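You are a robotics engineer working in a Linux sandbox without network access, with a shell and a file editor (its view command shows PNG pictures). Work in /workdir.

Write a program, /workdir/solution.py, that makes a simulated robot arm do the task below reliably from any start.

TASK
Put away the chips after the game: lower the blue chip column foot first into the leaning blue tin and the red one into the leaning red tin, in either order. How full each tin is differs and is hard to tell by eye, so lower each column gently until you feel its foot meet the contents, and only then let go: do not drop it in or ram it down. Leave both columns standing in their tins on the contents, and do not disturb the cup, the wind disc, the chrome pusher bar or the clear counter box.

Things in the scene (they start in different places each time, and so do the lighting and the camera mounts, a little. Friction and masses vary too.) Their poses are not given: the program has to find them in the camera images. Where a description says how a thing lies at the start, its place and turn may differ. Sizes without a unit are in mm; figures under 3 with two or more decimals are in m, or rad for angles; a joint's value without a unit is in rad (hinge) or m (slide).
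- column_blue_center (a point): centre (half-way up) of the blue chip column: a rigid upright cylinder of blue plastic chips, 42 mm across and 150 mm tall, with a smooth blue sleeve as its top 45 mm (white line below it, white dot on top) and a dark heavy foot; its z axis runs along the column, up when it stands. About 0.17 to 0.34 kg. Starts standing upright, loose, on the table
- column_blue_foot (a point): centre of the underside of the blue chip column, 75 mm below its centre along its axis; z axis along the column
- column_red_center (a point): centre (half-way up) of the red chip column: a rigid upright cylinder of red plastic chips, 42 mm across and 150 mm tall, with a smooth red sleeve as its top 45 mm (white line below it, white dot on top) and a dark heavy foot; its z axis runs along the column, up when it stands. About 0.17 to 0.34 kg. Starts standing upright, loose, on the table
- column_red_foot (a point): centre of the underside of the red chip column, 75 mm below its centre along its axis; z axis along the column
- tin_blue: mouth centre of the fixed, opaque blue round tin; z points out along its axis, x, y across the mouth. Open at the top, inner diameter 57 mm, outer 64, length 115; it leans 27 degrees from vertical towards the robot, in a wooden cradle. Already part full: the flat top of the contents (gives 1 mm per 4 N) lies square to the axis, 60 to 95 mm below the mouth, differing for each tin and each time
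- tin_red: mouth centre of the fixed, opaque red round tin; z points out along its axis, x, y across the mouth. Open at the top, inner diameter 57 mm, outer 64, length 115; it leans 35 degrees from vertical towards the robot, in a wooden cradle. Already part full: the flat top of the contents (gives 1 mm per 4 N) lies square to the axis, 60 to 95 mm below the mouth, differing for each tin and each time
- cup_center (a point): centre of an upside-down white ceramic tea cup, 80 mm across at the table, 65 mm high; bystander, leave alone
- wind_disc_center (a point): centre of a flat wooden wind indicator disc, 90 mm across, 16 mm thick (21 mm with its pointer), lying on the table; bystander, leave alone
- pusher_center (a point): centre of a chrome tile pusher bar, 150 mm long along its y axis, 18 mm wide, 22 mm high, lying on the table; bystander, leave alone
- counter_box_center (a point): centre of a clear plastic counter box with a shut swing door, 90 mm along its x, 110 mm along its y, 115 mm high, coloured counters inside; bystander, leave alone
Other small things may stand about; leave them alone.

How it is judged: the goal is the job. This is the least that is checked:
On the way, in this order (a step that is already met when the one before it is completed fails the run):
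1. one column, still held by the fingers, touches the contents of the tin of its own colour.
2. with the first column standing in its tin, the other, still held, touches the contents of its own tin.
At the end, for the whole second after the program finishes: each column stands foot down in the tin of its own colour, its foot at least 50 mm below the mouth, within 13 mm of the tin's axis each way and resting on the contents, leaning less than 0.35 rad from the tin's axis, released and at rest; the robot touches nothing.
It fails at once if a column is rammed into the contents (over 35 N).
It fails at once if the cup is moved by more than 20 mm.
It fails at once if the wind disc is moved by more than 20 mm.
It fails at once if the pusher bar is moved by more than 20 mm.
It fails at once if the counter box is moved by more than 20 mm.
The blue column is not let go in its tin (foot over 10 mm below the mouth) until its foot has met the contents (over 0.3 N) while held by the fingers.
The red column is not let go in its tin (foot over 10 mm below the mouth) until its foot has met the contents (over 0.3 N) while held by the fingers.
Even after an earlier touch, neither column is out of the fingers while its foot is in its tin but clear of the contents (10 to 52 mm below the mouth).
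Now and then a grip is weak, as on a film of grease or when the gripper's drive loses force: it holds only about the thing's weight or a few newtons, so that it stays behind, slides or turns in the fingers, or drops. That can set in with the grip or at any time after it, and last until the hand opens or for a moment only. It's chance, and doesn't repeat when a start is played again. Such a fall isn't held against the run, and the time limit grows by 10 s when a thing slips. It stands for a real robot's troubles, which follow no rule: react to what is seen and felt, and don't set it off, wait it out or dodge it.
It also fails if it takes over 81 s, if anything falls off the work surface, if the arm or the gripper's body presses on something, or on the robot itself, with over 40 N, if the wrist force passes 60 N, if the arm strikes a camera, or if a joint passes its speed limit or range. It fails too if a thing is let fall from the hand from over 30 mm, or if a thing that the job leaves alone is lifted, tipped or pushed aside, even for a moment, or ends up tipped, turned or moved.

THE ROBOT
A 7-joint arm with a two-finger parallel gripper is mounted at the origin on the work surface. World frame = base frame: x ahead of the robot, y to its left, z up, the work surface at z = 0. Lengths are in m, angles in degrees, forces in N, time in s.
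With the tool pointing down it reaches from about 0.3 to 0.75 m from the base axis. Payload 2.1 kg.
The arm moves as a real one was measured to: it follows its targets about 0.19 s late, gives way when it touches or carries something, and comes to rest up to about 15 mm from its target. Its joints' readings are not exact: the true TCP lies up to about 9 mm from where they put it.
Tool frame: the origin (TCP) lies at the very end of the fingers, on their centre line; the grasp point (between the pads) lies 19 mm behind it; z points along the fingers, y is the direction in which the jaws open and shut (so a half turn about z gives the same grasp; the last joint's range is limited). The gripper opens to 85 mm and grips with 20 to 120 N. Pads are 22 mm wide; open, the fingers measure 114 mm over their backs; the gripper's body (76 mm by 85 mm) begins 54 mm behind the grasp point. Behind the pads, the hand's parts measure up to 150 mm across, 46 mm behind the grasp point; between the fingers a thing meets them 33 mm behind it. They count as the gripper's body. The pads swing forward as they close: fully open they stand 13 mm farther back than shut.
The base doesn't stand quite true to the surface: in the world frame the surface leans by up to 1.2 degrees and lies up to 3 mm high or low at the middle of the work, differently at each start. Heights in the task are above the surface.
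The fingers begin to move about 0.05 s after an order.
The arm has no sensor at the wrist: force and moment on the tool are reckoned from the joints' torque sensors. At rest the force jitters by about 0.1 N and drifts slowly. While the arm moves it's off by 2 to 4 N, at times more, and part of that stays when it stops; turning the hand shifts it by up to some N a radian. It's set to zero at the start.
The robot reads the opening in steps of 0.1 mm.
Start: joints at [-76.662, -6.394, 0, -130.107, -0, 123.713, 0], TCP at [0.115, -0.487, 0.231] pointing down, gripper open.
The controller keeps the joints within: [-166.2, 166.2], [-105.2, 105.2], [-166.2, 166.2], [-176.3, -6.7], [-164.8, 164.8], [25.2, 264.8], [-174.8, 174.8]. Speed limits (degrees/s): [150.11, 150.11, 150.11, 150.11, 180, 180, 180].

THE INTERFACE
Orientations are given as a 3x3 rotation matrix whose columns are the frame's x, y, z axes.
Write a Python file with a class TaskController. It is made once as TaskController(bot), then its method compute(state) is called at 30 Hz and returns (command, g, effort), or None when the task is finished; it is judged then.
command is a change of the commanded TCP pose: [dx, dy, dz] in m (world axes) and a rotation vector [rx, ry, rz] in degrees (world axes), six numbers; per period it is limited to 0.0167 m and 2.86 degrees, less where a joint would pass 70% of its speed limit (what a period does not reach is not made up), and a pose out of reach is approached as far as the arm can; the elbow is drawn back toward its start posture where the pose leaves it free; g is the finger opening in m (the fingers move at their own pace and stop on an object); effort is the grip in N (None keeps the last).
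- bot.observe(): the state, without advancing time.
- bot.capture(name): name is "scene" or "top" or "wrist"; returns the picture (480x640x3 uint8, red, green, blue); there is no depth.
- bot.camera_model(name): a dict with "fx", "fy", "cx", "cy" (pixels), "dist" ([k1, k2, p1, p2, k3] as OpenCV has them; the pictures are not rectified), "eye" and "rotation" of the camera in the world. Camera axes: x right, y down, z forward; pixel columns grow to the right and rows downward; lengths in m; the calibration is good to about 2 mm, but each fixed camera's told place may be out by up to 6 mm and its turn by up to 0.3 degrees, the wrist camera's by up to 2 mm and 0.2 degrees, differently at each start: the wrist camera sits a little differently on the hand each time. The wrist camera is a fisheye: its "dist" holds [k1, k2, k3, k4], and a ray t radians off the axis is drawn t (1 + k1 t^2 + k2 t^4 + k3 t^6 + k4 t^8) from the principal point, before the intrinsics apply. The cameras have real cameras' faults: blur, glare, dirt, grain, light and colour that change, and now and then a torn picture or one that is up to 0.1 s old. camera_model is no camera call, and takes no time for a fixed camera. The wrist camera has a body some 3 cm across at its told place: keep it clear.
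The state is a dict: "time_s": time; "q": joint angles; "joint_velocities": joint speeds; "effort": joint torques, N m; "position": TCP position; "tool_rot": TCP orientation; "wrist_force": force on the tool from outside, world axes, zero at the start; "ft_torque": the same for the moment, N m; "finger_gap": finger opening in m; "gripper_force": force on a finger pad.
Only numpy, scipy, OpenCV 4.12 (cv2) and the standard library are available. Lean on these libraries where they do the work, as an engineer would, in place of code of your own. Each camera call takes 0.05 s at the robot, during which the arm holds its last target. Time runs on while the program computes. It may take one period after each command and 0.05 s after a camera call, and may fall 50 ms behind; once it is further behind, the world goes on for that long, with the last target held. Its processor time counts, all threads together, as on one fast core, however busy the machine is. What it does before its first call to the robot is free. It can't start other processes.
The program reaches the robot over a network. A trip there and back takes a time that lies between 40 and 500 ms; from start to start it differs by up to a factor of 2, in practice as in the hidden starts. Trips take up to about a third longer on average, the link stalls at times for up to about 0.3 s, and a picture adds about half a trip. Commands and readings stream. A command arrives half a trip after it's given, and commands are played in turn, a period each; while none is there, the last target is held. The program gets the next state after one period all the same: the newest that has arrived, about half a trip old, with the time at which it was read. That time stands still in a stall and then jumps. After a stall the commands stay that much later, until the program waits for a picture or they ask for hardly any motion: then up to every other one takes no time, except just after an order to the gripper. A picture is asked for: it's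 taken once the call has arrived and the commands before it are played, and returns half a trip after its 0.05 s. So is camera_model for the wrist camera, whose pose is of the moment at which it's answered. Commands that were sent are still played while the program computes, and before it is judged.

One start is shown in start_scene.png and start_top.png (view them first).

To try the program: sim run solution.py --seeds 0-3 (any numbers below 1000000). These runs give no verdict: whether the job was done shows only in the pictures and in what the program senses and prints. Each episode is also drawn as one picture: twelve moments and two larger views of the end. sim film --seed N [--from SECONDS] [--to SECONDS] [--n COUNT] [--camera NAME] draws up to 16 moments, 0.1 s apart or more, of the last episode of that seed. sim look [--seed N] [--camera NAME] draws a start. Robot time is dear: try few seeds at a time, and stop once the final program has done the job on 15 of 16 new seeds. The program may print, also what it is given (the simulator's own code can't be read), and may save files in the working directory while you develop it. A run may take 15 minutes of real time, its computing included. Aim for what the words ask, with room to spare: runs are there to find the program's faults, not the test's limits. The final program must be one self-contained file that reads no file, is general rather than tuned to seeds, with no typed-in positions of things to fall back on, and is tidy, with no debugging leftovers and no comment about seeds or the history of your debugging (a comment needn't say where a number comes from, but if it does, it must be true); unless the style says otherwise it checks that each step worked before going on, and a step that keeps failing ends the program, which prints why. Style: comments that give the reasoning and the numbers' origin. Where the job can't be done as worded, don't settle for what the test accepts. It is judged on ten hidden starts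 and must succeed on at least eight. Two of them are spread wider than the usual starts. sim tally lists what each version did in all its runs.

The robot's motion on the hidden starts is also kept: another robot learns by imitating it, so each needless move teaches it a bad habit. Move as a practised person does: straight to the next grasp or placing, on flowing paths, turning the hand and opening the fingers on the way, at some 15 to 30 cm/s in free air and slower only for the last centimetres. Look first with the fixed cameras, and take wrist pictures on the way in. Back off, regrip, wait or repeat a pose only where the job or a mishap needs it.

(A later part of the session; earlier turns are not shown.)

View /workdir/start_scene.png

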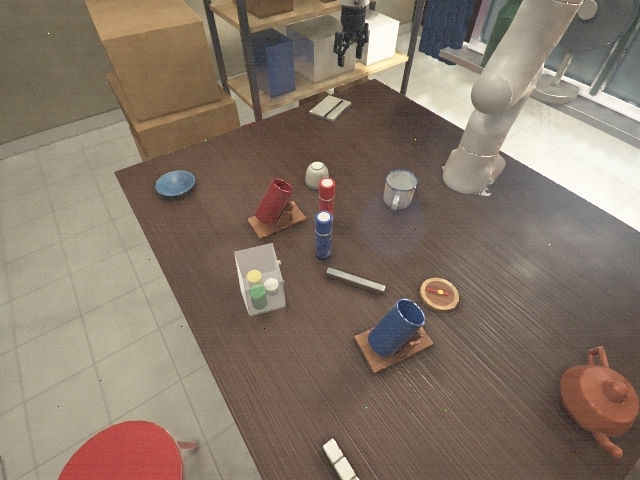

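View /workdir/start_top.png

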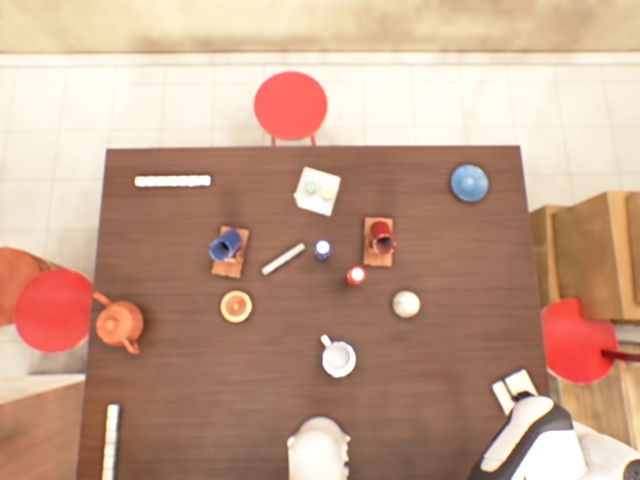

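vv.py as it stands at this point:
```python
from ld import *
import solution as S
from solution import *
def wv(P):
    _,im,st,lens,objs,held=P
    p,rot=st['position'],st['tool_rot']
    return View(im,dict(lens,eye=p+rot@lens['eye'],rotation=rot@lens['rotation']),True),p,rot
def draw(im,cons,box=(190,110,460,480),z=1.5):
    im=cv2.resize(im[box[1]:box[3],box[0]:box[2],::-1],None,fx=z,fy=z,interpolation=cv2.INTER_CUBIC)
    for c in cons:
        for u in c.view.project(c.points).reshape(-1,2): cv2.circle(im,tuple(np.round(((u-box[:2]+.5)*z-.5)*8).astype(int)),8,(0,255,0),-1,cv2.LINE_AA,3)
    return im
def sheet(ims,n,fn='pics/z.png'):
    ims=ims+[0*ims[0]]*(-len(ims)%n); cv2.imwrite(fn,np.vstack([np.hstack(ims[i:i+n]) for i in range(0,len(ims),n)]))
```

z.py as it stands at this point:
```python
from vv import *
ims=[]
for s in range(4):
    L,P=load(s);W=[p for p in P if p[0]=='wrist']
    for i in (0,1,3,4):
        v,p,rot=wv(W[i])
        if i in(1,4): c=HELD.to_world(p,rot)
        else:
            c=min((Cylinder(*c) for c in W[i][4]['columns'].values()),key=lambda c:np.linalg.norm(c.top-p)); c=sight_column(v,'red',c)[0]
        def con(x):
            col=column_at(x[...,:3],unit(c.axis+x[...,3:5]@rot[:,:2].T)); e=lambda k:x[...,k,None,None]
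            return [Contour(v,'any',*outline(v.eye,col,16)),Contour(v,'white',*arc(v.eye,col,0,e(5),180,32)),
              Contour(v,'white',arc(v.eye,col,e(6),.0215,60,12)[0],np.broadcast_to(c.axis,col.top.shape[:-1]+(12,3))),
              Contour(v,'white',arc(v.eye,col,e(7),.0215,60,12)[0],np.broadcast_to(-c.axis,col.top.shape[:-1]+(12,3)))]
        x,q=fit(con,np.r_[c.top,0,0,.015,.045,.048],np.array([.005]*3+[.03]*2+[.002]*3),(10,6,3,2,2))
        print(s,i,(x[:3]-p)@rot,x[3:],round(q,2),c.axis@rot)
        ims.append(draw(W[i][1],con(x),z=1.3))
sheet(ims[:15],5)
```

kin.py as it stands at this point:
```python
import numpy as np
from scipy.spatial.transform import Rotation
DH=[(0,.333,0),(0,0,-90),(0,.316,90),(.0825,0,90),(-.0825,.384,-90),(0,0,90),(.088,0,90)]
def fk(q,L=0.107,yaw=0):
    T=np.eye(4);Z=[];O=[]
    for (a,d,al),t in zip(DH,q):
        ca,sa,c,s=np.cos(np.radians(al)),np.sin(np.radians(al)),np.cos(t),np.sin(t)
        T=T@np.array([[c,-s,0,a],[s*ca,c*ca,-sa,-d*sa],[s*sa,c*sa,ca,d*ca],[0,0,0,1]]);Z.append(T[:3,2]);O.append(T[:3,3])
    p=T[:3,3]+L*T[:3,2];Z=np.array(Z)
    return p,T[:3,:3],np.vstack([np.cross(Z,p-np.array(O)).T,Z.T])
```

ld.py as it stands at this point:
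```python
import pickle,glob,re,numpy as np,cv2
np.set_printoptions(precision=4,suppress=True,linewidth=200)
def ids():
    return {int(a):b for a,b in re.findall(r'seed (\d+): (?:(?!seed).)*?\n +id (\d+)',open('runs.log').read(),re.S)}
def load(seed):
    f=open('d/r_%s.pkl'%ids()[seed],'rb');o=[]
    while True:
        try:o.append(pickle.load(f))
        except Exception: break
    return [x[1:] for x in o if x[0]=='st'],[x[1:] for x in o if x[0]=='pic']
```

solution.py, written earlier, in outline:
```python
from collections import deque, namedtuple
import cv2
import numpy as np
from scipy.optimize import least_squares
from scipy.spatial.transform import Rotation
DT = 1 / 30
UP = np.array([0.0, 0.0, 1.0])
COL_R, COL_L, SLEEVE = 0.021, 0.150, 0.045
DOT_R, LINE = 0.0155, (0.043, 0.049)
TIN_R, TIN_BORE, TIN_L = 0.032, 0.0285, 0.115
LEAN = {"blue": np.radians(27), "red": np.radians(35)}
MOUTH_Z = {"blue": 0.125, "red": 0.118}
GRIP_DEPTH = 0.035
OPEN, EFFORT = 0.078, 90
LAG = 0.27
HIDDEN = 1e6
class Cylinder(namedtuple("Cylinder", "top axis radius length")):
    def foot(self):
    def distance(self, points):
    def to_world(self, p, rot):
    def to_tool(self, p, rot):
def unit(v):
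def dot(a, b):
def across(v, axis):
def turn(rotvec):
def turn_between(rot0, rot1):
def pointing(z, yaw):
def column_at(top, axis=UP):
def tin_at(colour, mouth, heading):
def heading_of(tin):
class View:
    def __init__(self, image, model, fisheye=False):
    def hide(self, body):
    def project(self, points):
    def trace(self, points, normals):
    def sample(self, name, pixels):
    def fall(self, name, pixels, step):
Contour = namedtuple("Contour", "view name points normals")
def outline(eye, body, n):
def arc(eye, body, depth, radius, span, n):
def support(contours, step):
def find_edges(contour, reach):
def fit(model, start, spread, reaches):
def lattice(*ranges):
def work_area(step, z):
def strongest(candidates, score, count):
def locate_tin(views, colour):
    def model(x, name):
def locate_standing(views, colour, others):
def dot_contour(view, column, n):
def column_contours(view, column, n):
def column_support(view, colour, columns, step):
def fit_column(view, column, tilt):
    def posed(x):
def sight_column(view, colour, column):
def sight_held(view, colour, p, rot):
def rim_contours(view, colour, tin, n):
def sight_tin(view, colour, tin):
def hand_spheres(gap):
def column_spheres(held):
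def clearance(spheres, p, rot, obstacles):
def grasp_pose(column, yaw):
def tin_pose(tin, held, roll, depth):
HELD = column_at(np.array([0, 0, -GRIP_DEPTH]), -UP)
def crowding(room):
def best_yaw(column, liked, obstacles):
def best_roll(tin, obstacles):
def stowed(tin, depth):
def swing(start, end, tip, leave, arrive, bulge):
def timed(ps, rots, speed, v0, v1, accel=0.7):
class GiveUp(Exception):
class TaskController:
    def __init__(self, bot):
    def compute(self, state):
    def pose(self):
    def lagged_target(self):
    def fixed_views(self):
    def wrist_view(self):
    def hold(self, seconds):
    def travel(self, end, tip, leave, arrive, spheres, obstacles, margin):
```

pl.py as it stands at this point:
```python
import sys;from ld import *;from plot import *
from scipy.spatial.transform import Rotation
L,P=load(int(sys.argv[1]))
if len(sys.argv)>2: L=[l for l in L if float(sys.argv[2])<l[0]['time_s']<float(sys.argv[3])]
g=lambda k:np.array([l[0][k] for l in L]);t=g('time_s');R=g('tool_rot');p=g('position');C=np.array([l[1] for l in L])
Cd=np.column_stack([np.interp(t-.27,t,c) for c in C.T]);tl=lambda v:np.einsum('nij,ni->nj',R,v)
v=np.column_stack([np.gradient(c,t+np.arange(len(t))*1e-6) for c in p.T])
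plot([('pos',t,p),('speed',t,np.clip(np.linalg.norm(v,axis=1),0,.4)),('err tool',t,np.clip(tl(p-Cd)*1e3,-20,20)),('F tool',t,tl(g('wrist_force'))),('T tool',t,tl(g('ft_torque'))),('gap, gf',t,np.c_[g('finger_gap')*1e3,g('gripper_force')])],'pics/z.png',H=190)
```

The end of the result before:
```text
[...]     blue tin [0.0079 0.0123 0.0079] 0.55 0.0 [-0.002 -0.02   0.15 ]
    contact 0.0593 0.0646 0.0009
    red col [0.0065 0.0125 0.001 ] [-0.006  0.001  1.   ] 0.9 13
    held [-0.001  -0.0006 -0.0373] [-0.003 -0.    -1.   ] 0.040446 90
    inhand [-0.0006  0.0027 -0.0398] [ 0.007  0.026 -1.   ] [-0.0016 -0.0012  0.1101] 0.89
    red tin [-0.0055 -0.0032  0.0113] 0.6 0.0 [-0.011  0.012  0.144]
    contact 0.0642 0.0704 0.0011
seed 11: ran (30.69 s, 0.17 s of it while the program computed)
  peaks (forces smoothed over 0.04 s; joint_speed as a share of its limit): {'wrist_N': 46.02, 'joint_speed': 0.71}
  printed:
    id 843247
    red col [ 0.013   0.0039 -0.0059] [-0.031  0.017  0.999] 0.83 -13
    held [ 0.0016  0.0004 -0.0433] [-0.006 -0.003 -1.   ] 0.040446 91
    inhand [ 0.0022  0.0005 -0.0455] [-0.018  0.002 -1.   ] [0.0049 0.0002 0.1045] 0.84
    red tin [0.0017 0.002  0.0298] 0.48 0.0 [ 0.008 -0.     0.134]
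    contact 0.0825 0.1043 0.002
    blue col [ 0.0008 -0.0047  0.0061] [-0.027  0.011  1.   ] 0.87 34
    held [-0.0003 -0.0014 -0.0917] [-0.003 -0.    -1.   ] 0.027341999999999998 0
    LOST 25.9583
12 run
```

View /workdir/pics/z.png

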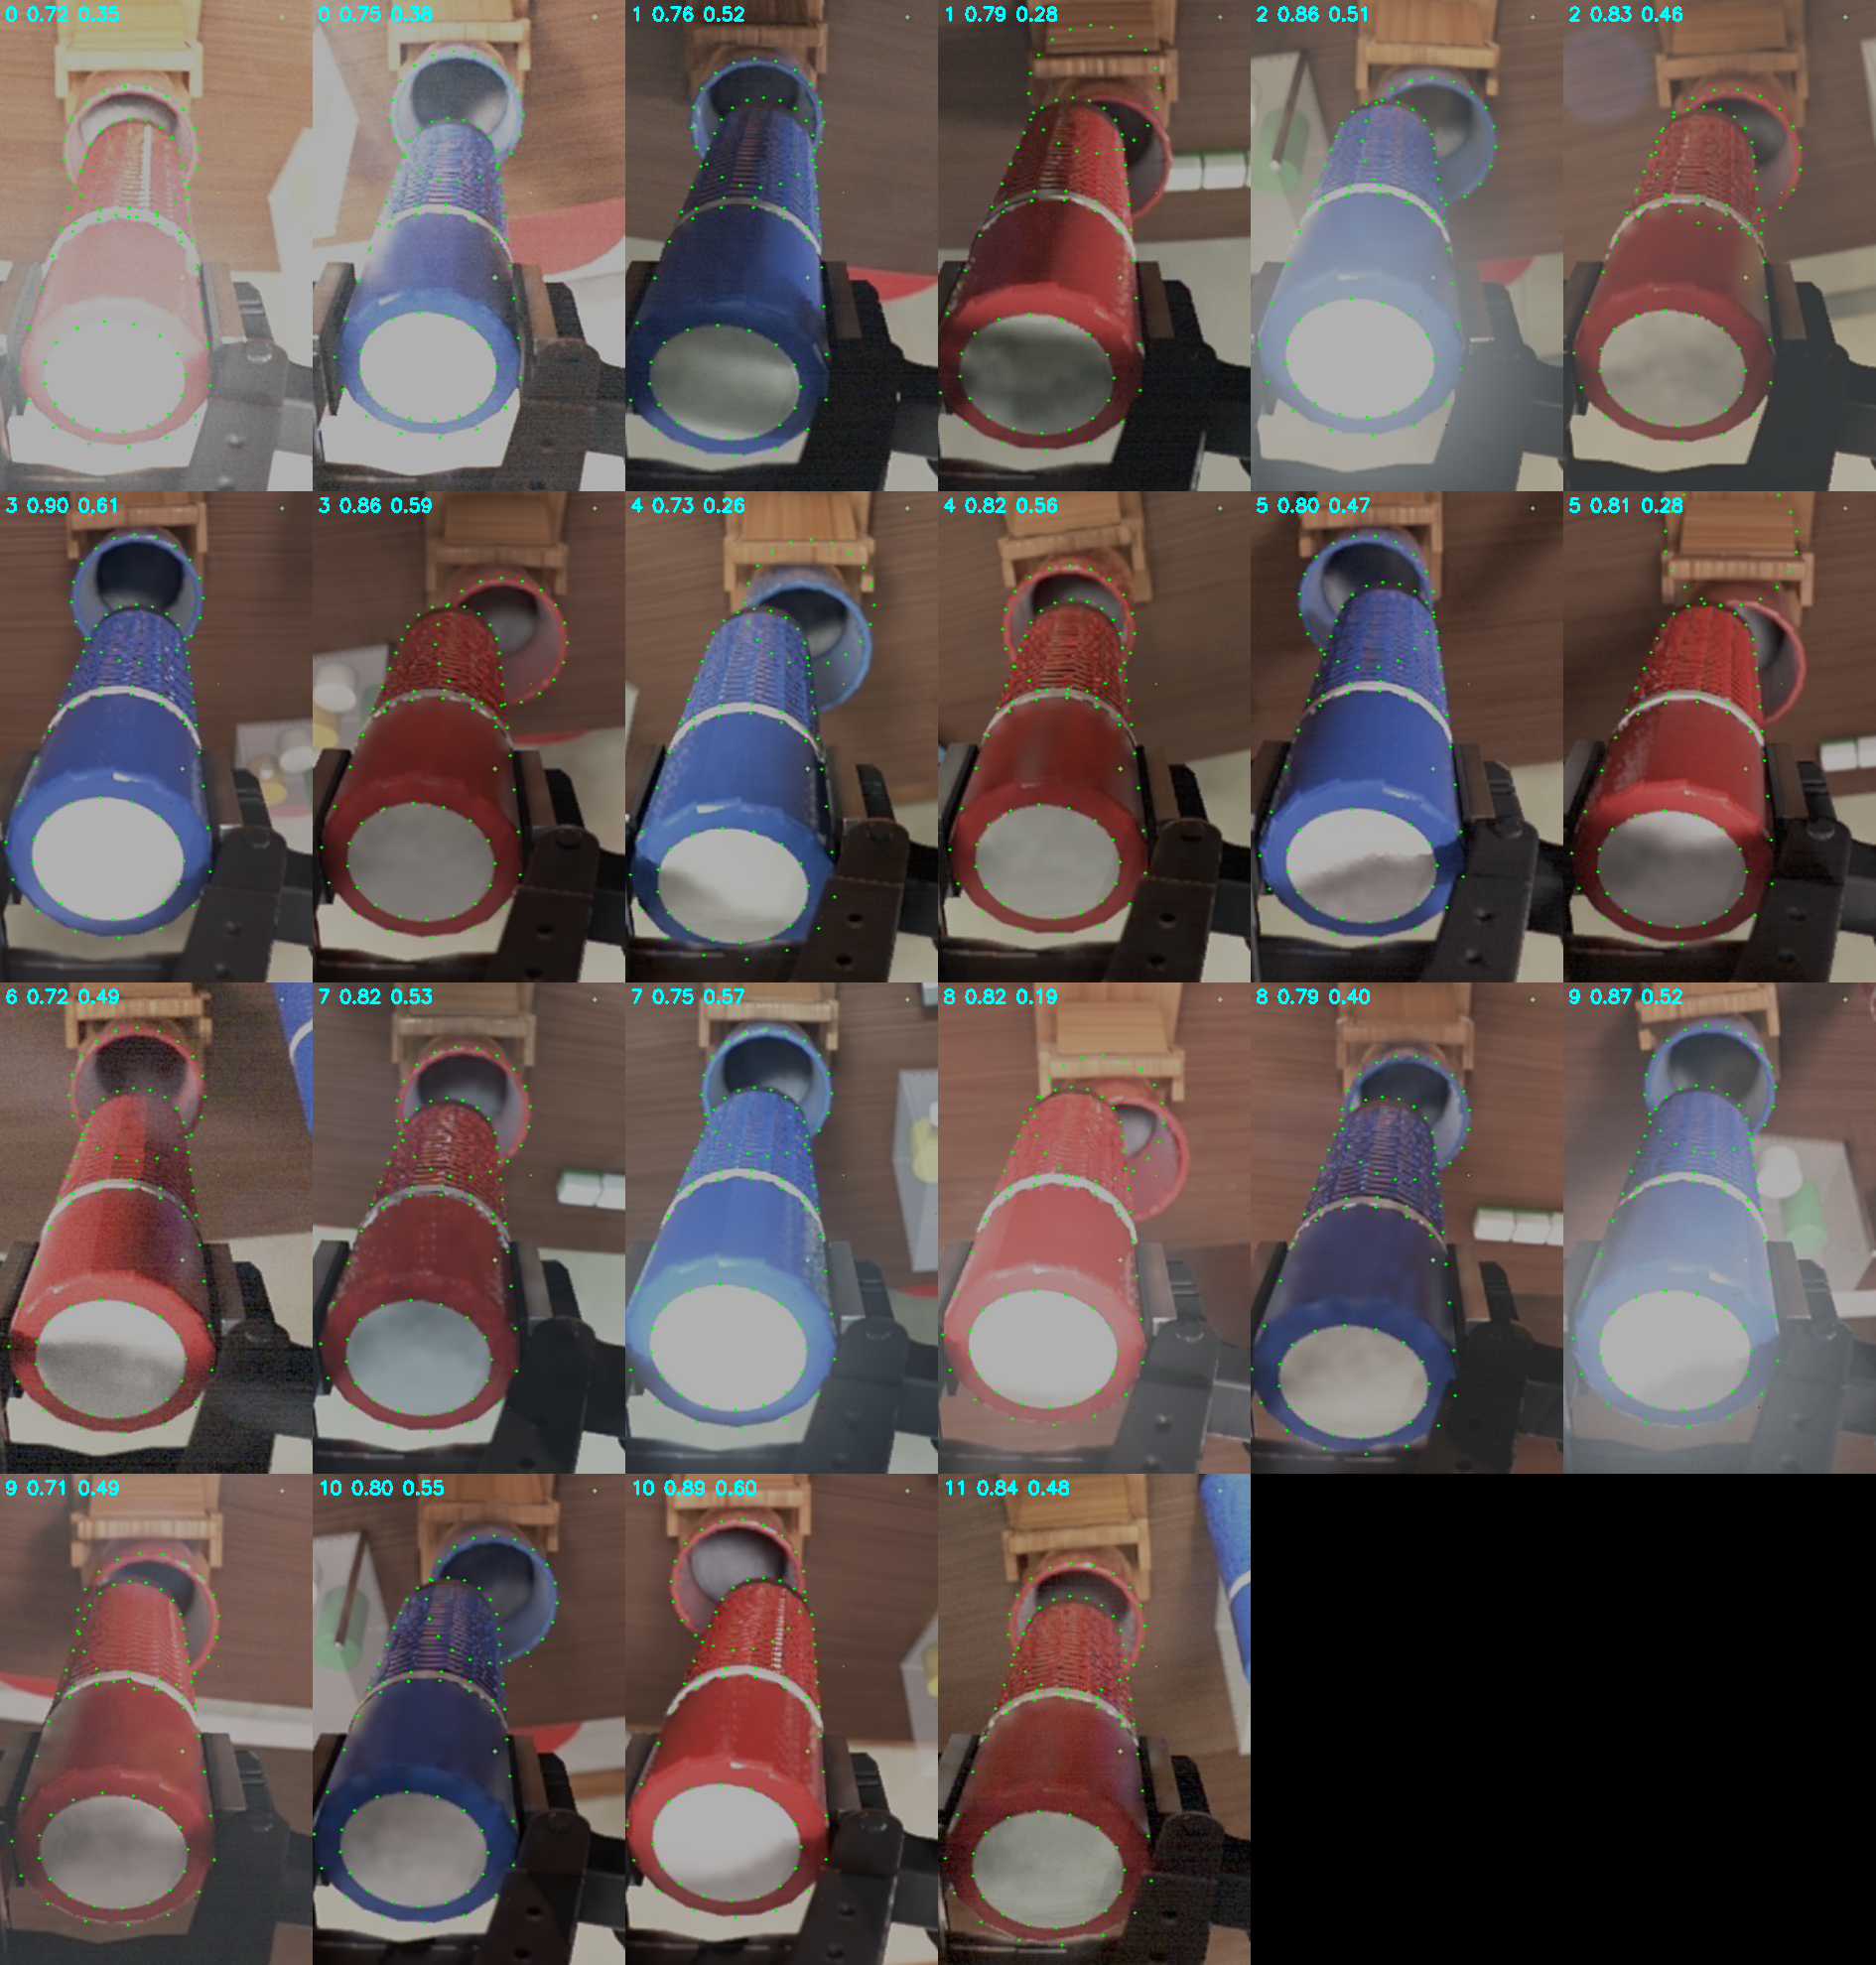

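```bash
cd /workdir; sed -i "s/('T tool',t,tl(g('ft_torque')))/('qd',t,g('joint_velocities')),('q',t,g('q'))/" pl.py; python3 pl.py 11 5 22; cat > z.py <<'E'
from vv import *
for f in sorted(glob.glob('d/e1*')):
    log,pics,(m,s)=pickle.load(open(f,'rb'))
    lens=dict(m,eye=(m['eye']-s['position'])@s['tool_rot'],rotation=s['tool_rot'].T@m['rotation'])
    for tag,im,st in pics:
        v,p,rot=wv((0,im,st,lens,0,0))
        if tag[0]=='tin':
            t=tin_at(tag[1],tag[2][:3],tag[2][3]); r,q=sight_tin(v,tag[1],t)
            x,_=fit(lambda x: rim_contours(v, tag[1], t._replace(top=x), 60),r.top,np.full(3,.02),(2,2,2))
            print(tag[:2],r.top-t.top,x-t.top,r.top[2].round(4),round(q,2))
        else:
            r,q=sight_column(v,tag[1],column_at(tag[2])); print(tag[:2],r.top-tag[2],round(q,2))
E
python3 z.py
```

View /workdir/pics/z.png

```text
('col', 'blue') [ 0.0052 -0.001   0.0156] 0.53
('col', 'blue') [ 0.0036 -0.0004  0.0165] 0.5
('col', 'blue') [ 0.0087 -0.0005  0.01  ] 0.68
('tin', 'blue') [ 0.0102 -0.0103 -0.0074] [ 0.0103 -0.0103 -0.0076] 0.1421 0.62
('tin', 'blue') [ 0.0093 -0.0096 -0.0077] [ 0.0094 -0.0096 -0.0078] 0.1418 0.61
('col', 'red') [-0.0252 -0.0279  0.003 ] 0.45
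('col', 'red') [ 0.0134 -0.0135  0.002 ] 0.48
('col', 'red') [-0.0052  0.0173 -0.0005] 0.47
('tin', 'red') [ 0.0061 -0.0065 -0.0001] [ 0.0063 -0.0064 -0.0002] 0.1289 0.49
('tin', 'red') [ 0.0053 -0.0056  0.0009] [ 0.0053 -0.0056  0.0008] 0.1298 0.5
('col', 'blue') [ 0.006  -0.0046 -0.0018] 0.93
('col', 'blue') [ 0.0058 -0.0047 -0.0019] 0.91
('col', 'blue') [ 0.0058 -0.004  -0.0018] 0.91
('tin', 'blue') [ 0.004  -0.0049  0.0127] [ 0.004  -0.0049  0.0128] 0.1311 1.0
('tin', 'blue') [ 0.004  -0.004   0.0129] [ 0.004  -0.004   0.0129] 0.1313 1.0
('col', 'red') [ 0.007  -0.0102 -0.0038] 0.89
('col', 'red') [ 0.0072 -0.0103 -0.0044] 0.81
('col', 'red') [ 0.0076 -0.0096 -0.0048] 0.87
('tin', 'red') [0.006  0.0057 0.0186] [0.0059 0.0057 0.0186] 0.1311 0.88
('tin', 'red') [0.0051 0.0057 0.0175] [0.005  0.0057 0.0176] 0.1301 0.85
('col', 'blue') [ 0.0074 -0.0162 -0.0005] 0.89
('col', 'blue') [ 0.0075 -0.0163 -0.0008] 0.89
('col', 'blue') [ 0.0074 -0.0155  0.    ] 0.91
('tin', 'blue') [ 0.0086 -0.015   0.0075] [ 0.0085 -0.015   0.0076] 0.1311 0.89
('tin', 'blue') [ 0.0086 -0.0142  0.0081] [ 0.0085 -0.0142  0.0081] 0.1317 0.92
('col', 'red') [ 0.0157 -0.0094 -0.0013] 0.82
('col', 'red') [ 0.0153 -0.0094 -0.0011] 0.88
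('col', 'red') [ 0.0153 -0.0088 -0.0012] 0.87
('tin', 'red') [ 0.0109 -0.0027  0.0123] [ 0.0107 -0.0027  0.0124] 0.1288 0.89
('tin', 'red') [ 0.0101 -0.0027  0.012 ] [ 0.0101 -0.0027  0.012 ] 0.1285 0.8
('col', 'blue') [ 0.0066 -0.0107 -0.0049] 0.89
('col', 'blue') [ 0.0066 -0.0107 -0.0049] 0.91
('col', 'blue') [ 0.0064 -0.0101 -0.004 ] 0.89
('tin', 'blue') [ 0.0064 -0.0069  0.0087] [ 0.0063 -0.0069  0.0088] 0.138 0.95
('tin', 'blue') [ 0.0057 -0.0067  0.0085] [ 0.0057 -0.0066  0.0085] 0.1378 0.97
('col', 'red') [ 0.0122 -0.0029  0.0009] 0.89
('col', 'red') [ 0.0122 -0.0028  0.0007] 0.88
('col', 'red') [ 0.0122 -0.0021  0.0006] 0.88
('tin', 'red') [ 0.0091 -0.0106  0.0116] [ 0.009  -0.0105  0.0117] 0.1275 0.95
('tin', 'red') [ 0.0077 -0.0096  0.0115] [ 0.0075 -0.0095  0.0116] 0.1274 0.86
```

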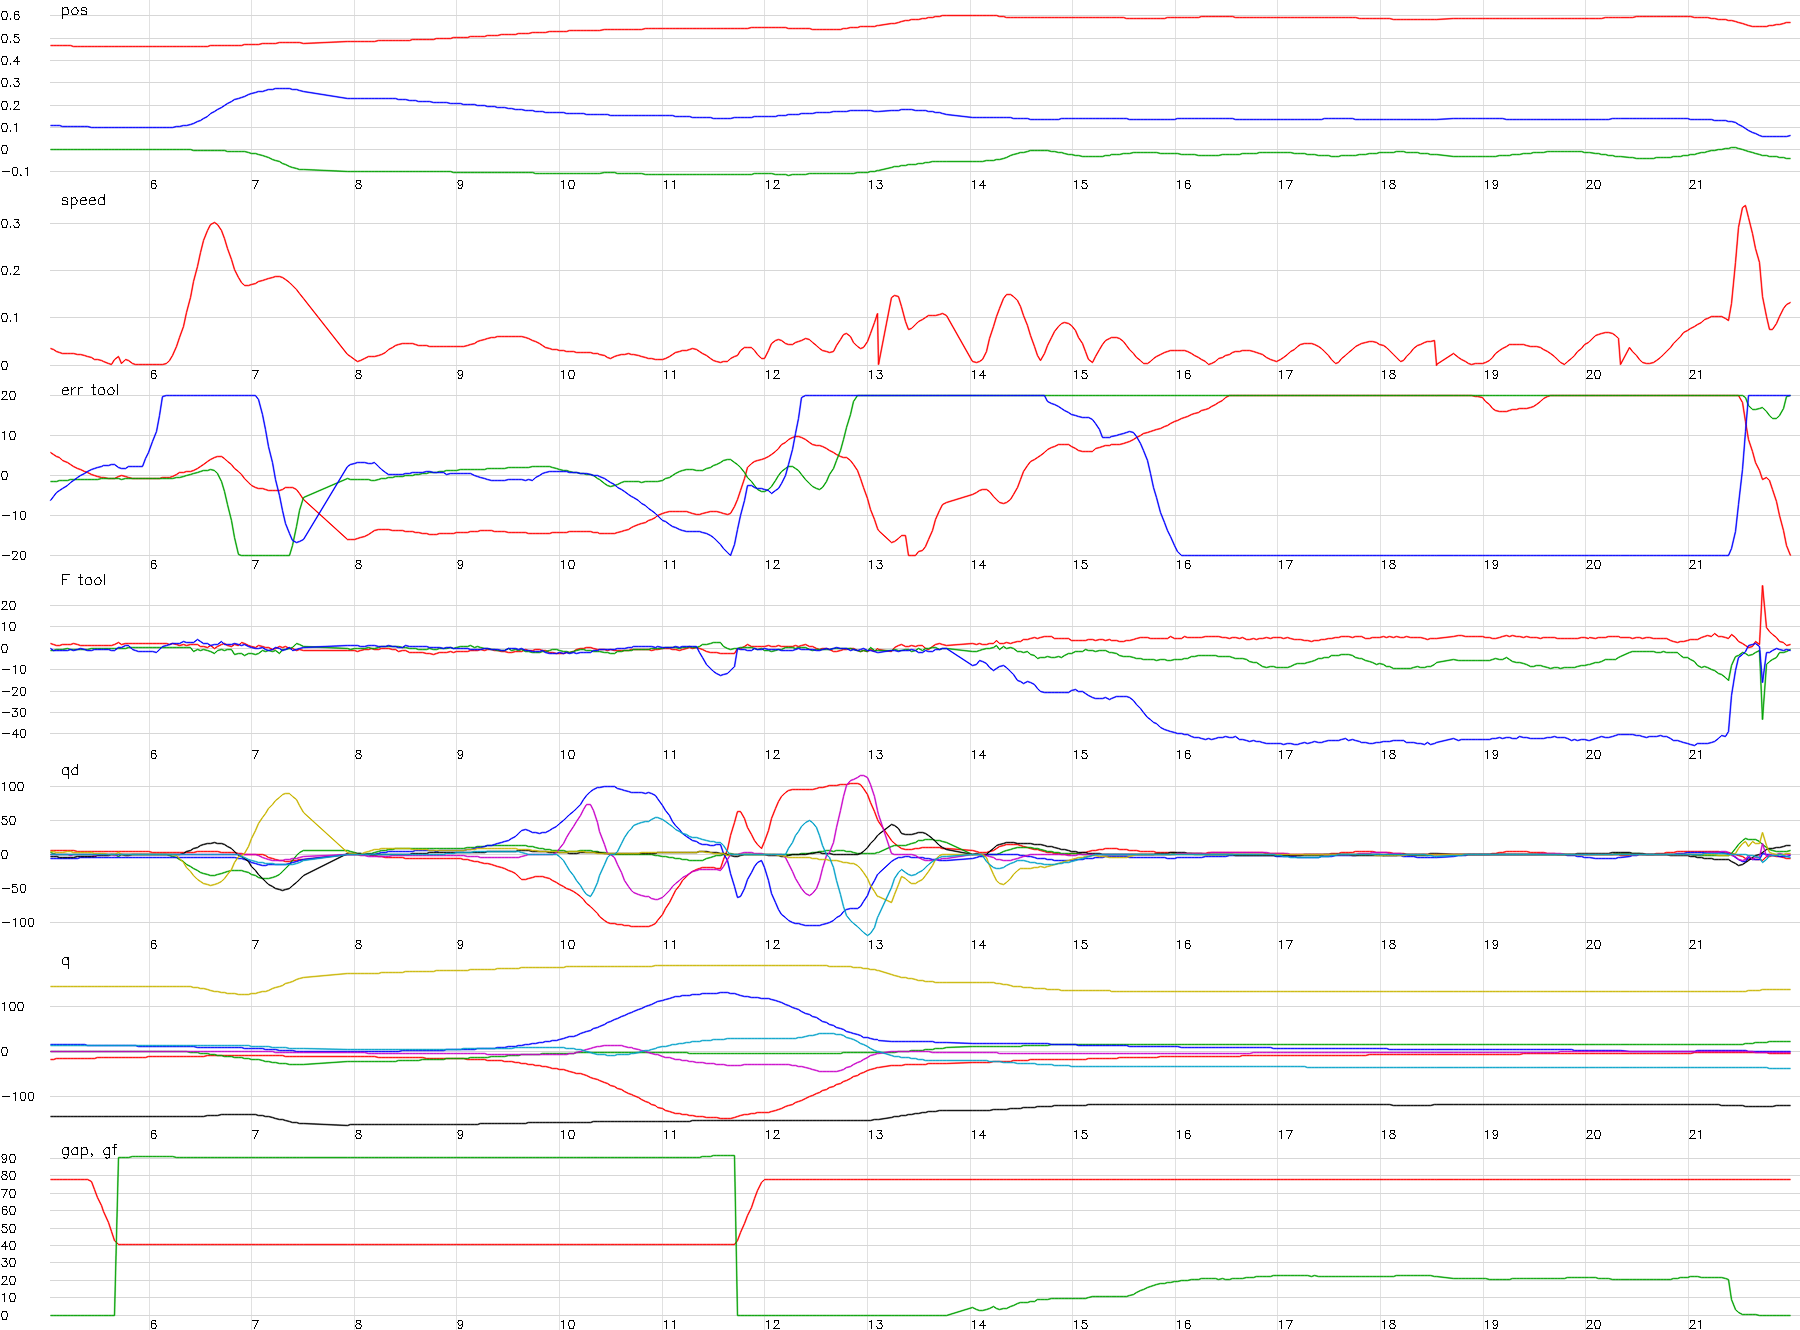

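```bash
cd /workdir; cat > z.py <<'E'
from kin import *
from solution import pointing,turn_between
import numpy as np
np.set_printoptions(precision=3,suppress=True,linewidth=200)
def ik(p,R):
    q=np.radians([0,-6,0,-130,0,124,0.])
    for i in range(40):
        P,Q,J=fk(q,.2804);e=np.r_[p-P,turn_between(Q,R)];e*=min(1,.3/np.linalg.norm(e)+1e-12)
        q=q+J.T@np.linalg.solve(J@J.T+1e-4*np.eye(6),e)
    return q,J
for z in (.14,.2):
  print('z',z,np.arange(.38,.74,.03))
  for t in (-30,-20,-10,0,10,15,20,25,27,30,35,40,45):
    a=np.radians(t);r=[ik(np.array([x,0,z]),pointing(np.array([np.sin(a),0,-np.cos(a)]),0)) for x in np.arange(.38,.74,.03)]
    print(t,np.array([np.linalg.svd(J*np.array([1,1,1,.3,.3,.3])[:,None])[1][-1] for q,J in r]),np.degrees([q[1] for q,J in r]).round().astype(int))
E
python3 z.py; cat > z.py <<'E'
from ld import *;from kin import *
for s in range(12):
    L,P=load(s);Q=np.array([l[0]['q'] for l in L]);V=np.array([l[0]['joint_velocities'] for l in L])
    sv=np.array([np.linalg.svd(fk(np.radians(q),.2804)[2]*np.array([1,1,1,.3,.3,.3])[:,None])[1][-1] for q in Q]);i=sv.argmin()
    print(s,sv.min().round(3),Q[i].round(),np.abs(V).max(0).round(),L[i][0]['position'].round(2))
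E
python3 z.py
```

```text
z 0.14 [0.38 0.41 0.44 0.47 0.5  0.53 0.56 0.59 0.62 0.65 0.68 0.71]
-30 [0.141 0.136 0.13  0.122 0.114 0.105 0.093 0.078 0.057 0.    0.053 0.032] [ 6 10 15 19 24 29 35 42 50 68 70 96]
-20 [0.145 0.14  0.135 0.13  0.124 0.117 0.108 0.099 0.086 0.07  0.046 0.014] [-3  2  6 11 16 20 25 31 37 43 53 59]
-10 [0.148 0.144 0.14  0.136 0.131 0.126 0.12  0.113 0.104 0.094 0.081 0.064] [-11  -6  -1   3   8  13  17  22  27  32  39  46]
0 [0.138 0.133 0.13  0.13  0.131 0.133 0.129 0.123 0.117 0.11  0.102 0.091] [-18 -13  -8  -3   2   6  11  15  20  24  30  35]
10 [0.113 0.103 0.096 0.092 0.092 0.094 0.098 0.104 0.112 0.121 0.117 0.109] [-24 -18 -13  -8  -3   1   6  10  14  19  23  28]
15 [0.101 0.089 0.079 0.073 0.071 0.072 0.076 0.083 0.09  0.099 0.109 0.117] [-27 -20 -15 -10  -5  -1   4   8  12  17  21  26]
20 [0.089 0.074 0.062 0.054 0.05  0.05  0.054 0.06  0.068 0.078 0.088 0.098] [-28 -22 -16 -11  -6  -2   3   7  11  15  19  24]
25 [0.076 0.061 0.047 0.036 0.029 0.028 0.032 0.039 0.048 0.057 0.068 0.078] [-29 -22 -16 -11  -6  -2   2   6  10  14  18  23]
27 [0.071 0.056 0.042 0.03  0.022 0.019 0.023 0.031 0.04  0.05  0.06  0.071] [-29 -22 -16 -11  -6  -2   2   6  10  14  18  22]
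30 [0.064 0.05  0.037 0.025 0.014 0.006 0.011 0.02  0.03  0.041 0.051 0.061] [-28 -21 -15 -10  -6  -1   3   7  10  14  18  22]
35 [0.053 0.045 0.037 0.029 0.023 0.018 0.016 0.019 0.025 0.033 0.041 0.05 ] [-25 -18 -13  -8  -4   0   4   8  11  15  19  22]
40 [0.05  0.049 0.047 0.045 0.042 0.039 0.037 0.036 0.037 0.039 0.042 0.047] [-19 -13  -9  -5  -1   3   6  10  13  16  20  23]
45 [0.055 0.059 0.061 0.061 0.06  0.059 0.057 0.055 0.054 0.053 0.053 0.054] [-10  -6  -3   0   3   6   9  12  15  18  22  25]
z 0.2 [0.38 0.41 0.44 0.47 0.5  0.53 0.56 0.59 0.62 0.65 0.68 0.71]
-30 [0.142 0.136 0.13  0.122 0.113 0.102 0.089 0.073 0.047 0.003 0.096 0.135] [ 1  5 10 15 20 26 32 39 48 56 55 48]
-20 [0.146 0.141 0.135 0.129 0.123 0.115 0.106 0.095 0.081 0.063 0.03  0.022] [-8 -3  2  7 11 17 22 27 34 41 53 75]
-10 [0.148 0.144 0.14  0.135 0.13  0.124 0.118 0.11  0.101 0.09  0.076 0.055] [-17 -12  -7  -2   3   8  13  18  24  29  36  44]
0 [0.151 0.148 0.144 0.14  0.136 0.132 0.127 0.121 0.115 0.107 0.098 0.086] [-25 -20 -14  -9  -4   1   6  10  15  20  26  32]
10 [0.148 0.138 0.13  0.123 0.119 0.118 0.118 0.122 0.125 0.12  0.113 0.105] [-33 -27 -21 -15 -10  -5   0   4   9  14  19  24]
15 [0.138 0.127 0.117 0.108 0.102 0.099 0.099 0.101 0.106 0.112 0.12  0.113] [-37 -30 -24 -18 -13  -8  -3   2   7  11  16  21]
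20 [0.128 0.116 0.104 0.093 0.085 0.081 0.079 0.081 0.085 0.091 0.098 0.107] [-40 -33 -26 -20 -15  -9  -5   0   5   9  14  19]
25 [0.118 0.105 0.091 0.079 0.069 0.062 0.059 0.059 0.063 0.069 0.077 0.086] [-43 -35 -28 -21 -16 -11  -6  -1   3   8  12  17]
27 [0.113 0.1   0.086 0.073 0.062 0.054 0.051 0.051 0.054 0.061 0.069 0.078] [-44 -35 -28 -22 -16 -11  -6  -1   3   7  12  16]
30 [0.106 0.093 0.079 0.065 0.053 0.044 0.038 0.038 0.041 0.048 0.056 0.066] [-45 -36 -29 -22 -16 -11  -6  -2   3   7  11  16]
35 [0.091 0.081 0.066 0.052 0.04  0.028 0.019 0.016 0.02  0.028 0.038 0.048] [-46 -36 -28 -22 -16 -11  -6  -2   3   7  11  15]
40 [0.074 0.068 0.056 0.045 0.034 0.024 0.014 0.006 0.008 0.017 0.026 0.036] [-45 -35 -27 -20 -15 -10  -5  -1   4   8  12  16]
45 [0.06  0.057 0.051 0.045 0.039 0.034 0.03  0.027 0.026 0.027 0.03  0.035] [-41 -31 -23 -17 -12  -7  -3   1   5   9  13  17]
0 0.071 [ -23.    8.   -3. -132.   63.  157.  -92.] [25. 30. 31. 22. 73. 47. 94.] [ 0.56 -0.26  0.16]
1 0.078 [  26.    9.    6. -125.  -57.  154.   83.] [26. 28. 17. 25. 84. 46. 88.] [0.57 0.32 0.2 ]
2 0.023 [ -14.    4.   -2. -140.  -56.  179.   57.] [28. 34. 21. 35. 71. 76. 66.] [ 0.6  -0.1   0.18]
3 0.04 [   3.    7.    2. -134.  -54.  172.   63.] [26. 34. 32. 27. 59. 58. 74.] [0.62 0.09 0.18]
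4 0.015 [  35.   -6.  -58. -153.   11.  185.  -20.] [104.  31. 100.  22.  51.  46.  60.] [ 0.52 -0.23  0.18]
5 0.061 [ -29.   13.    1. -126.   39.  164.  -57.] [29. 34. 41. 37. 70. 49. 83.] [ 0.59 -0.31  0.17]
6 0.019 [  47.   -7.  -55. -152.   26.  183.  -35.] [104.  35. 105.  52.  75.  81.  39.] [ 0.55 -0.11  0.18]
7 0.03 [ -13.   -5.   32. -145.  -29.  174.   35.] [39. 36. 29. 34. 47. 68. 42.] [0.55 0.21 0.22]
8 0.051 [  22.   10.   -1. -132.  -30.  168.   40.] [26. 36. 35. 35. 76. 43. 84.] [0.59 0.24 0.16]
9 0.03 [   4.    5.    6. -136.   23.  176.  -26.] [23. 47. 19. 50. 44. 64. 71.] [0.64 0.09 0.21]
10 0.067 [   5.  -10.  -35. -144.   47.  157.  -84.] [26. 30. 42. 19. 56. 46. 77.] [ 0.49 -0.25  0.22]
11 0.005 [ -75.   -2.   67. -155.   13.  188.   -8.] [106.  35. 105.  52. 117.  90. 118.] [ 0.54 -0.1   0.16]
```

```bash
cd /workdir; python3 pl.py 7; cat > z.py <<'E'
from ld import *;from kin import *
for s in range(12):
    L,P=load(s);T=np.array([l[0]['time_s'] for l in L])
    for w in [p for p in P if p[0]=='wrist'][:4]:
        st=w[2];i=np.searchsorted(T,st['time_s']-1e-6)-1
        v=lambda s_:s_['tool_rot'].T@(fk(np.radians(s_['q']),.2804+.115)[2]@np.radians(s_['joint_velocities']))[:3]*1e3
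        print(s,round(st['time_s'],2),round(st['time_s']-T[i],2),v(L[i][0]).round(),v(st).round())
E
python3 z.py
```

View /workdir/pics/z.png

```text
0 3.26 0.17 [15. -3. 83.] [ 3. -3. 47.]
0 6.81 0.16 [  3.   5. 107.] [10.  2. 37.]
0 12.64 0.18 [-20.   2.  86.] [ 7.  5. 40.]
0 16.28 0.14 [ 8. -6. 99.] [ 8.  4. 37.]
1 3.35 0.17 [14.  7. 82.] [ 0. 14. 40.]
1 7.04 0.12 [  7.   3. 100.] [15. -9. 40.]
1 14.13 0.13 [-2. 24. 81.] [10. 20. 37.]
1 17.8 0.17 [-28.   8. 107.] [18. 19. 53.]
2 3.45 0.14 [12.  5. 76.] [ 6. 11. 38.]
2 7.28 0.13 [-15.   7. 104.] [ 2. 22. 56.]
2 13.3 0.23 [-80.  30. 102.] [-2. -2. 43.]
2 16.79 0.12 [-27. -23.  83.] [ -8. -28.  46.]
3 3.86 0.12 [11.  5. 73.] [ 8. 10. 38.]
3 7.81 0.18 [  2. -12.  61.] [-1. -6. 45.]
3 14.26 0.16 [-46.  -2.  92.] [-4.  5. 52.]
3 17.95 0.12 [-13.  29.  92.] [11. 19. 49.]
4 3.24 0.13 [15. -3. 72.] [ 7.  6. 40.]
4 8.35 0.31 [  18. -132.  100.] [11. 14. 57.]
4 11.27 0.13 [-25.  -6.  65.] [-6. -7. 35.]
4 15.61 0.12 [-10.  -2.  84.] [  4. -11.  50.]
5 3.8 0.22 [ 13. -14.  81.] [ 5.  2. 29.]
5 8.26 0.15 [ -3.   8. 103.] [ 11. -18.  43.]
5 13.93 0.15 [-35.  11. 100.] [-1. 11. 25.]
5 18.8 0.24 [ -8. -33.  76.] [ 3.  1. 59.]
6 3.83 0.34 [ 56. -88.  79.] [ 8.  7. 36.]
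6 7.6 0.15 [ -2. -35.  82.] [ -4. -15.  40.]
6 15.05 0.46 [37. -8. 97.] [-3.  1.  5.]
7 3.54 0.29 [ 52. -50.  88.] [ 4.  3. 43.]
7 7.8 0.15 [-4. 20. 91.] [15. 17. 44.]
7 11.37 0.15 [-44.   4. 101.] [-7. -1. 23.]
7 16.75 0.38 [ 19. 185.  51.] [-3. -3. 50.]
8 3.71 0.36 [ 71. -93.  75.] [ 7.  9. 39.]
8 7.54 0.13 [ 8. -2. 98.] [14. -2. 49.]
8 10.73 0.16 [-36.  -0. 102.] [-6. 13. 23.]
8 15.51 0.34 [   0. -131.   49.] [-4. 13. 55.]
9 3.18 0.17 [ 4.  5. 88.] [12. 13. 40.]
9 7.0 0.12 [-19. -14.  55.] [ 0. -4. 37.]
9 13.22 0.22 [-40. -29. 102.] [ 0. -1. 32.]
9 16.94 0.12 [-18.  14.  84.] [10.  7. 36.]
10 3.23 0.26 [ 35. -43.  83.] [ 3. -6. 45.]
10 7.96 0.36 [  83. -152.  100.] [ 9. 11. 50.]
10 13.38 0.25 [-26.  -7.  74.] [ 7. -3. 15.]
10 17.37 0.17 [  5. -10.  98.] [ 9. -2. 56.]
11 3.47 0.13 [12. -4. 72.] [ 8.  5. 39.]
11 7.84 0.34 [-6. 89. 96.] [-9. -4. 45.]
11 13.99 0.22 [-34. -27. 115.] [-4.  4. 10.]
11 27.1 0.14 [ 1. -1. -0.] [-1. -1.  1.]
```

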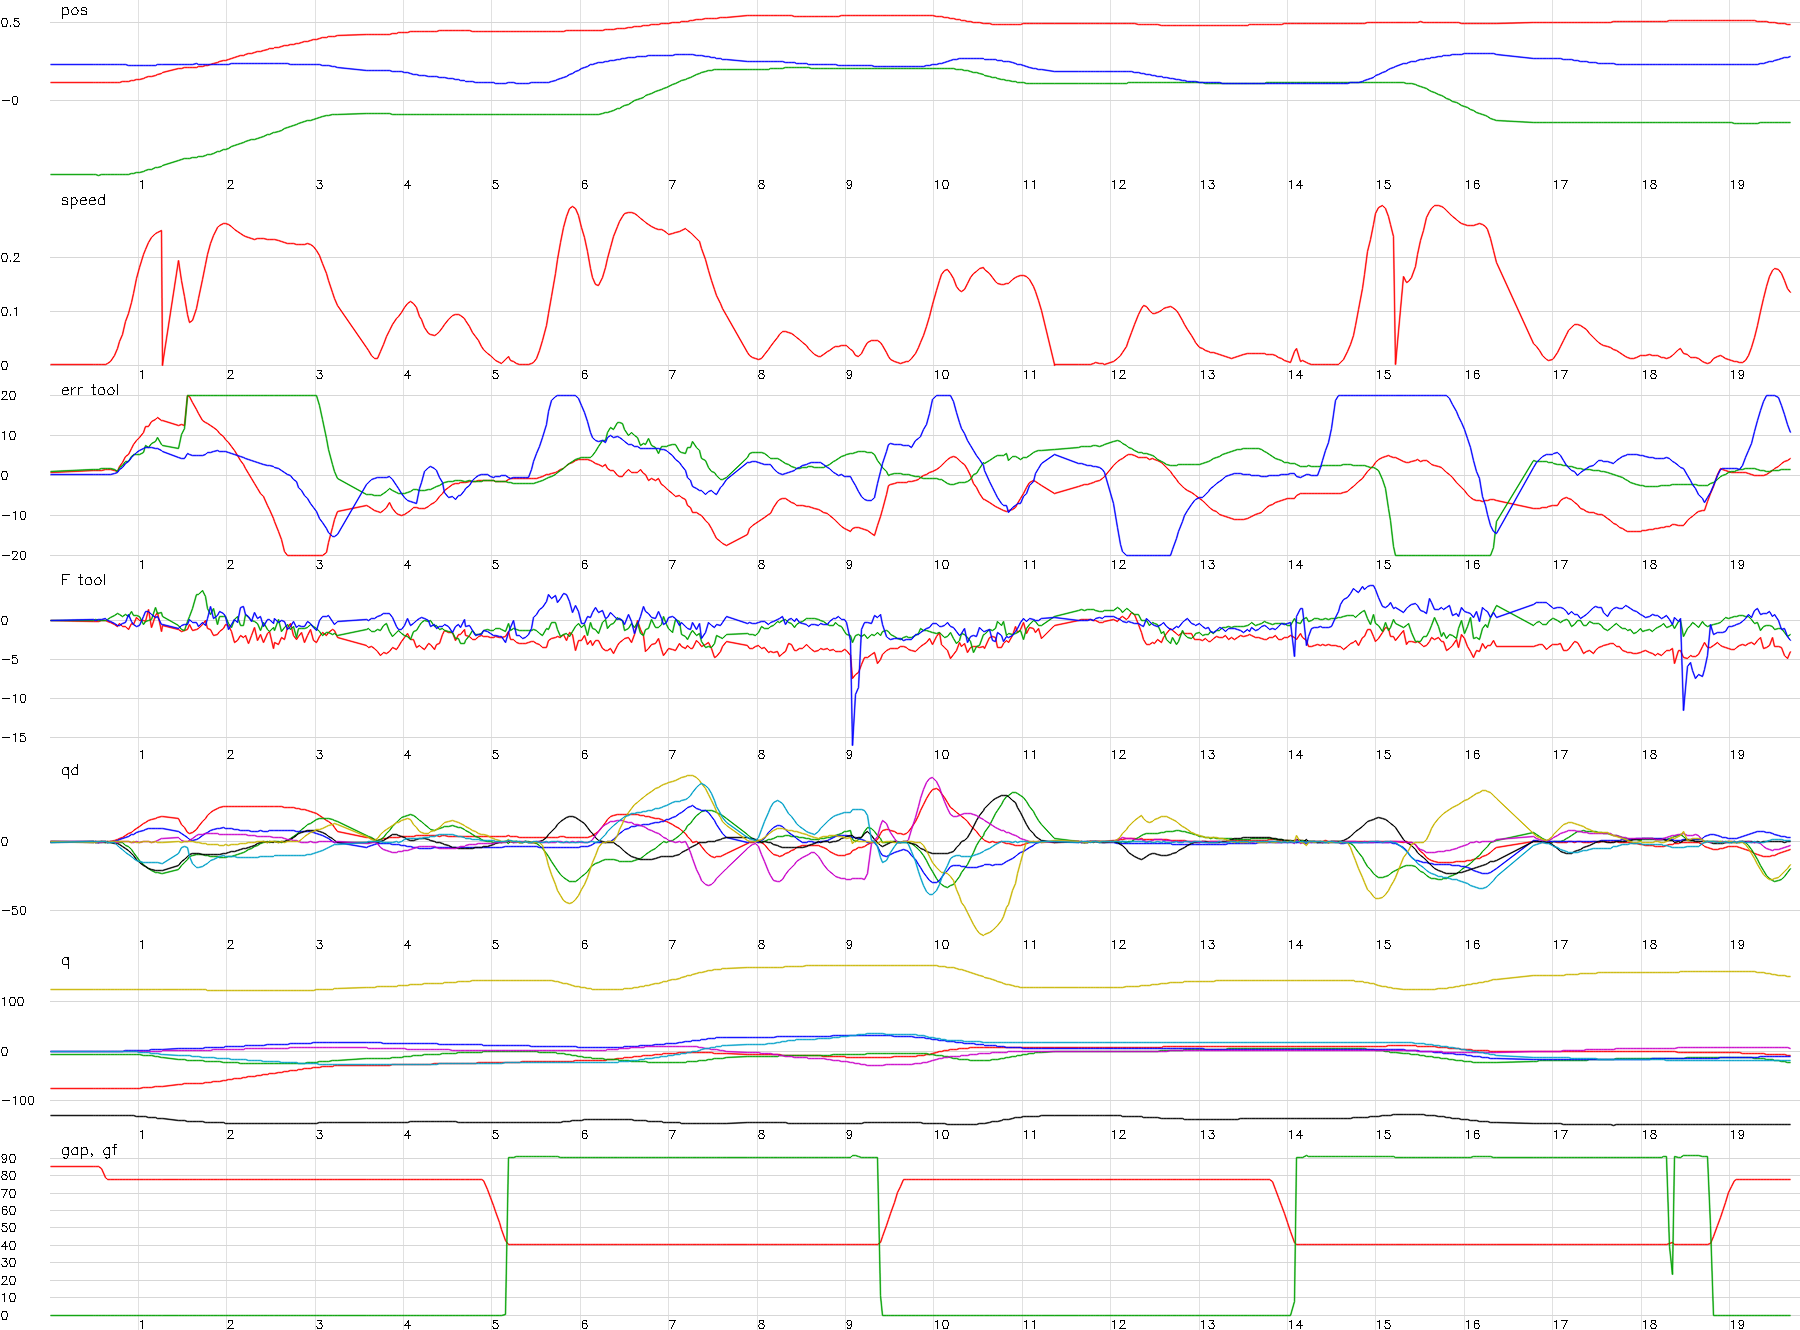

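```bash
cd /workdir; cat > fr.py <<'E'
from ld import *;from kin import *
from solution import turn_between
from scipy.optimize import least_squares
rows=[]
for s in (0,1,2,3,5,7,8,9,10):
    L,P=load(s);T=np.array([l[0]['time_s'] for l in L]);C=np.array([l[1] for l in L])
    pt=[p[2]['time_s'] for p in P]
    for i in range(20,len(L)):
        st=L[i][0]; dt=np.diff(T[i-16:i+1])
        if dt.max()>.06 or dt.min()<.005: continue
        J=fk(np.radians(st['q']),.2804)[2];qd=np.array(st['joint_velocities']);v=J@np.radians(qd)
        sp=np.linalg.norm(v[:3])
        if not .015<sp<.09 or np.abs(np.diff(C[i-16:i+1],axis=0)).max()>.004: continue
        if st['gripper_force']>1 and np.linalg.norm(C[i]-C[i-3])<1e-3: continue
        k=8;e=np.r_[st['position']-C[i-k],turn_between(L[i-k][2],st['tool_rot'])]
        rows.append((J,qd,e,float(st['gripper_force']>1),v[:3]/sp,s))
J,qd,e,ld,u,sd=map(np.array,zip(*rows));print(len(J))
def res(x,raw=False):
    Kq=np.array([40,30,50,25,35,25,10.])*np.exp(x[10:17]);Kx=np.array([x[7]]*3+[x[8]]*3)
    K=np.diag(Kq)+np.einsum('nij,i,nik->njk',J,Kx,J)
    tau=-x[:7]*np.tanh(qd/x[17])+J[:,2]*(-x[9]*ld[:,None])
    r=e-np.einsum('nij,nj->ni',J,np.linalg.solve(K,tau[...,None])[...,0])
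    r[:,:3]-=u*(r[:,:3]*u).sum(1)[:,None]; r[:,3:]*=.15
    return r*1e3 if raw else np.r_[r.ravel()*1e3,x[10:17]*300]
x0=np.r_[np.full(7,.5),400,15,2.5,np.zeros(7),.7]
r=least_squares(res,x0,loss='soft_l1',x_scale='jac');print(r.x)
z=x0.copy();z[:7]=0;z[9]=0;print(np.sqrt((res(z,1)**2).mean(0)),np.sqrt((res(r.x,1)**2).mean(0)),np.median(abs(res(r.x,1)),0))
for s in set(sd): print(s,np.sqrt((res(r.x,1)[sd==s]**2).mean(0)))
E
python3 fr.py
```

```text
1164
[  0.4827   0.6799   0.3589   0.6248   0.8611   0.7843   0.2787 116.4448   7.3992   2.6608   0.0007   0.0009   0.0003  -0.0008  -0.0001  -0.0005  -0.0005   0.8404]
[9.9805 4.4327 6.5143 1.8554 4.3315 0.7901] [1.6031 1.5771 1.1978 0.9181 0.7346 0.6549] [1.0432 1.0535 0.5943 0.4154 0.4649 0.2724]
0 [1.4402 0.9844 0.9293 0.6482 0.6825 0.5263]
1 [1.6241 1.5984 1.0943 1.4399 0.754  0.6124]
2 [1.6162 1.8972 0.7573 0.9835 0.543  0.7435]
3 [1.1316 1.6973 0.9264 0.6663 0.6483 0.4719]
5 [1.5152 1.7494 1.3905 0.8021 0.7498 0.58  ]
7 [2.558  1.7495 2.0737 1.228  1.175  0.9452]
8 [1.2717 1.6063 1.2878 1.0101 0.5535 0.5279]
9 [1.7145 1.5519 1.2336 0.7105 0.7922 0.6895]
10 [1.498  1.2772 1.0554 0.7874 0.6591 0.7304]
```

```bash
cd /workdir; cat > z.py <<'E'
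from vv import *;from kin import fk
import os
X=[]
q0=np.array([-76.662,-6.394,0,-130.107,0,123.713,0])
for s in (0,1,2,3,5,8,9,10):
    L,P=load(s)
    for l in L[30::3]:
        st=l[0];q=st['q'];J=fk(np.radians(q),.2804)[2];n=np.linalg.svd(J)[2][-1]
        X.append(np.r_[n@st['joint_velocities'],n*(q0-q),np.linalg.norm((J@np.radians(st['joint_velocities']))[:3])])
X=np.array(X);X=X[X[:,-1]<.1];c=np.linalg.lstsq(X[:,1:8],X[:,0])[0];print(c,X[:,0].std(),(X[:,0]-X[:,1:8]@c).std(), np.polyfit(X[:,1:8].sum(1),X[:,0],1))
fs=sorted(glob.glob('d/s*.pkl'),key=os.path.getmtime)
for c in ('blue','red'):
  O=[]
  for f in fs:
    d=pickle.load(open(f,'rb'));V=[View(d[n],d[n+'_m']) for n in ('scene','top')]
    t,_=locate_tin(V,c);o=[]
    for name in (c,'any'):
      def model(x):
        return [Contour(v,name,*outline(v.eye,tin_at(c,x[:,:3]+sg*x[:,4:7],x[:,3])._replace(radius=x[:,7+k,None,None],length=x[:,9,None,None]),14)) for k,(v,sg) in enumerate(zip(V,(1,-1)))]
      x,q=fit(model,np.r_[t.top,heading_of(t),0,0,0,.032,.032,.115],np.array([.02,.02,.02,.3,.002,.002,.002,.003,.003,.01]),(4,3,2,2))
      o+=[x[2],np.degrees(x[3]-heading_of(t)),*x[7:],q]
    O.append(o)
  print(c,np.median(O,0),np.std(O,0),sep='\n')
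E
python3 z.py
```

```text
[-0.0005 -0.271   0.5824 -0.6748  0.3928 -0.1288  0.0181] 5.850172182947057 1.896290712528704 [-0.012   1.2688]
blue
[0.1255 0.3407 0.0311 0.0323 0.1124 0.9732 0.1262 0.5765 0.0314 0.0326 0.1135 0.9732]
[0.0077 1.6586 0.0008 0.0008 0.0019 0.0558 0.007  2.3678 0.0006 0.0007 0.0016 0.0349]
red
[ 0.1188 -0.6919  0.0303  0.0308  0.1143  0.8348  0.1206  0.6945  0.031   0.0308  0.1144  0.9554]
[0.0069 2.2588 0.0011 0.0017 0.0022 0.0716 0.0073 3.3808 0.0012 0.0016 0.0052 0.0513]
```

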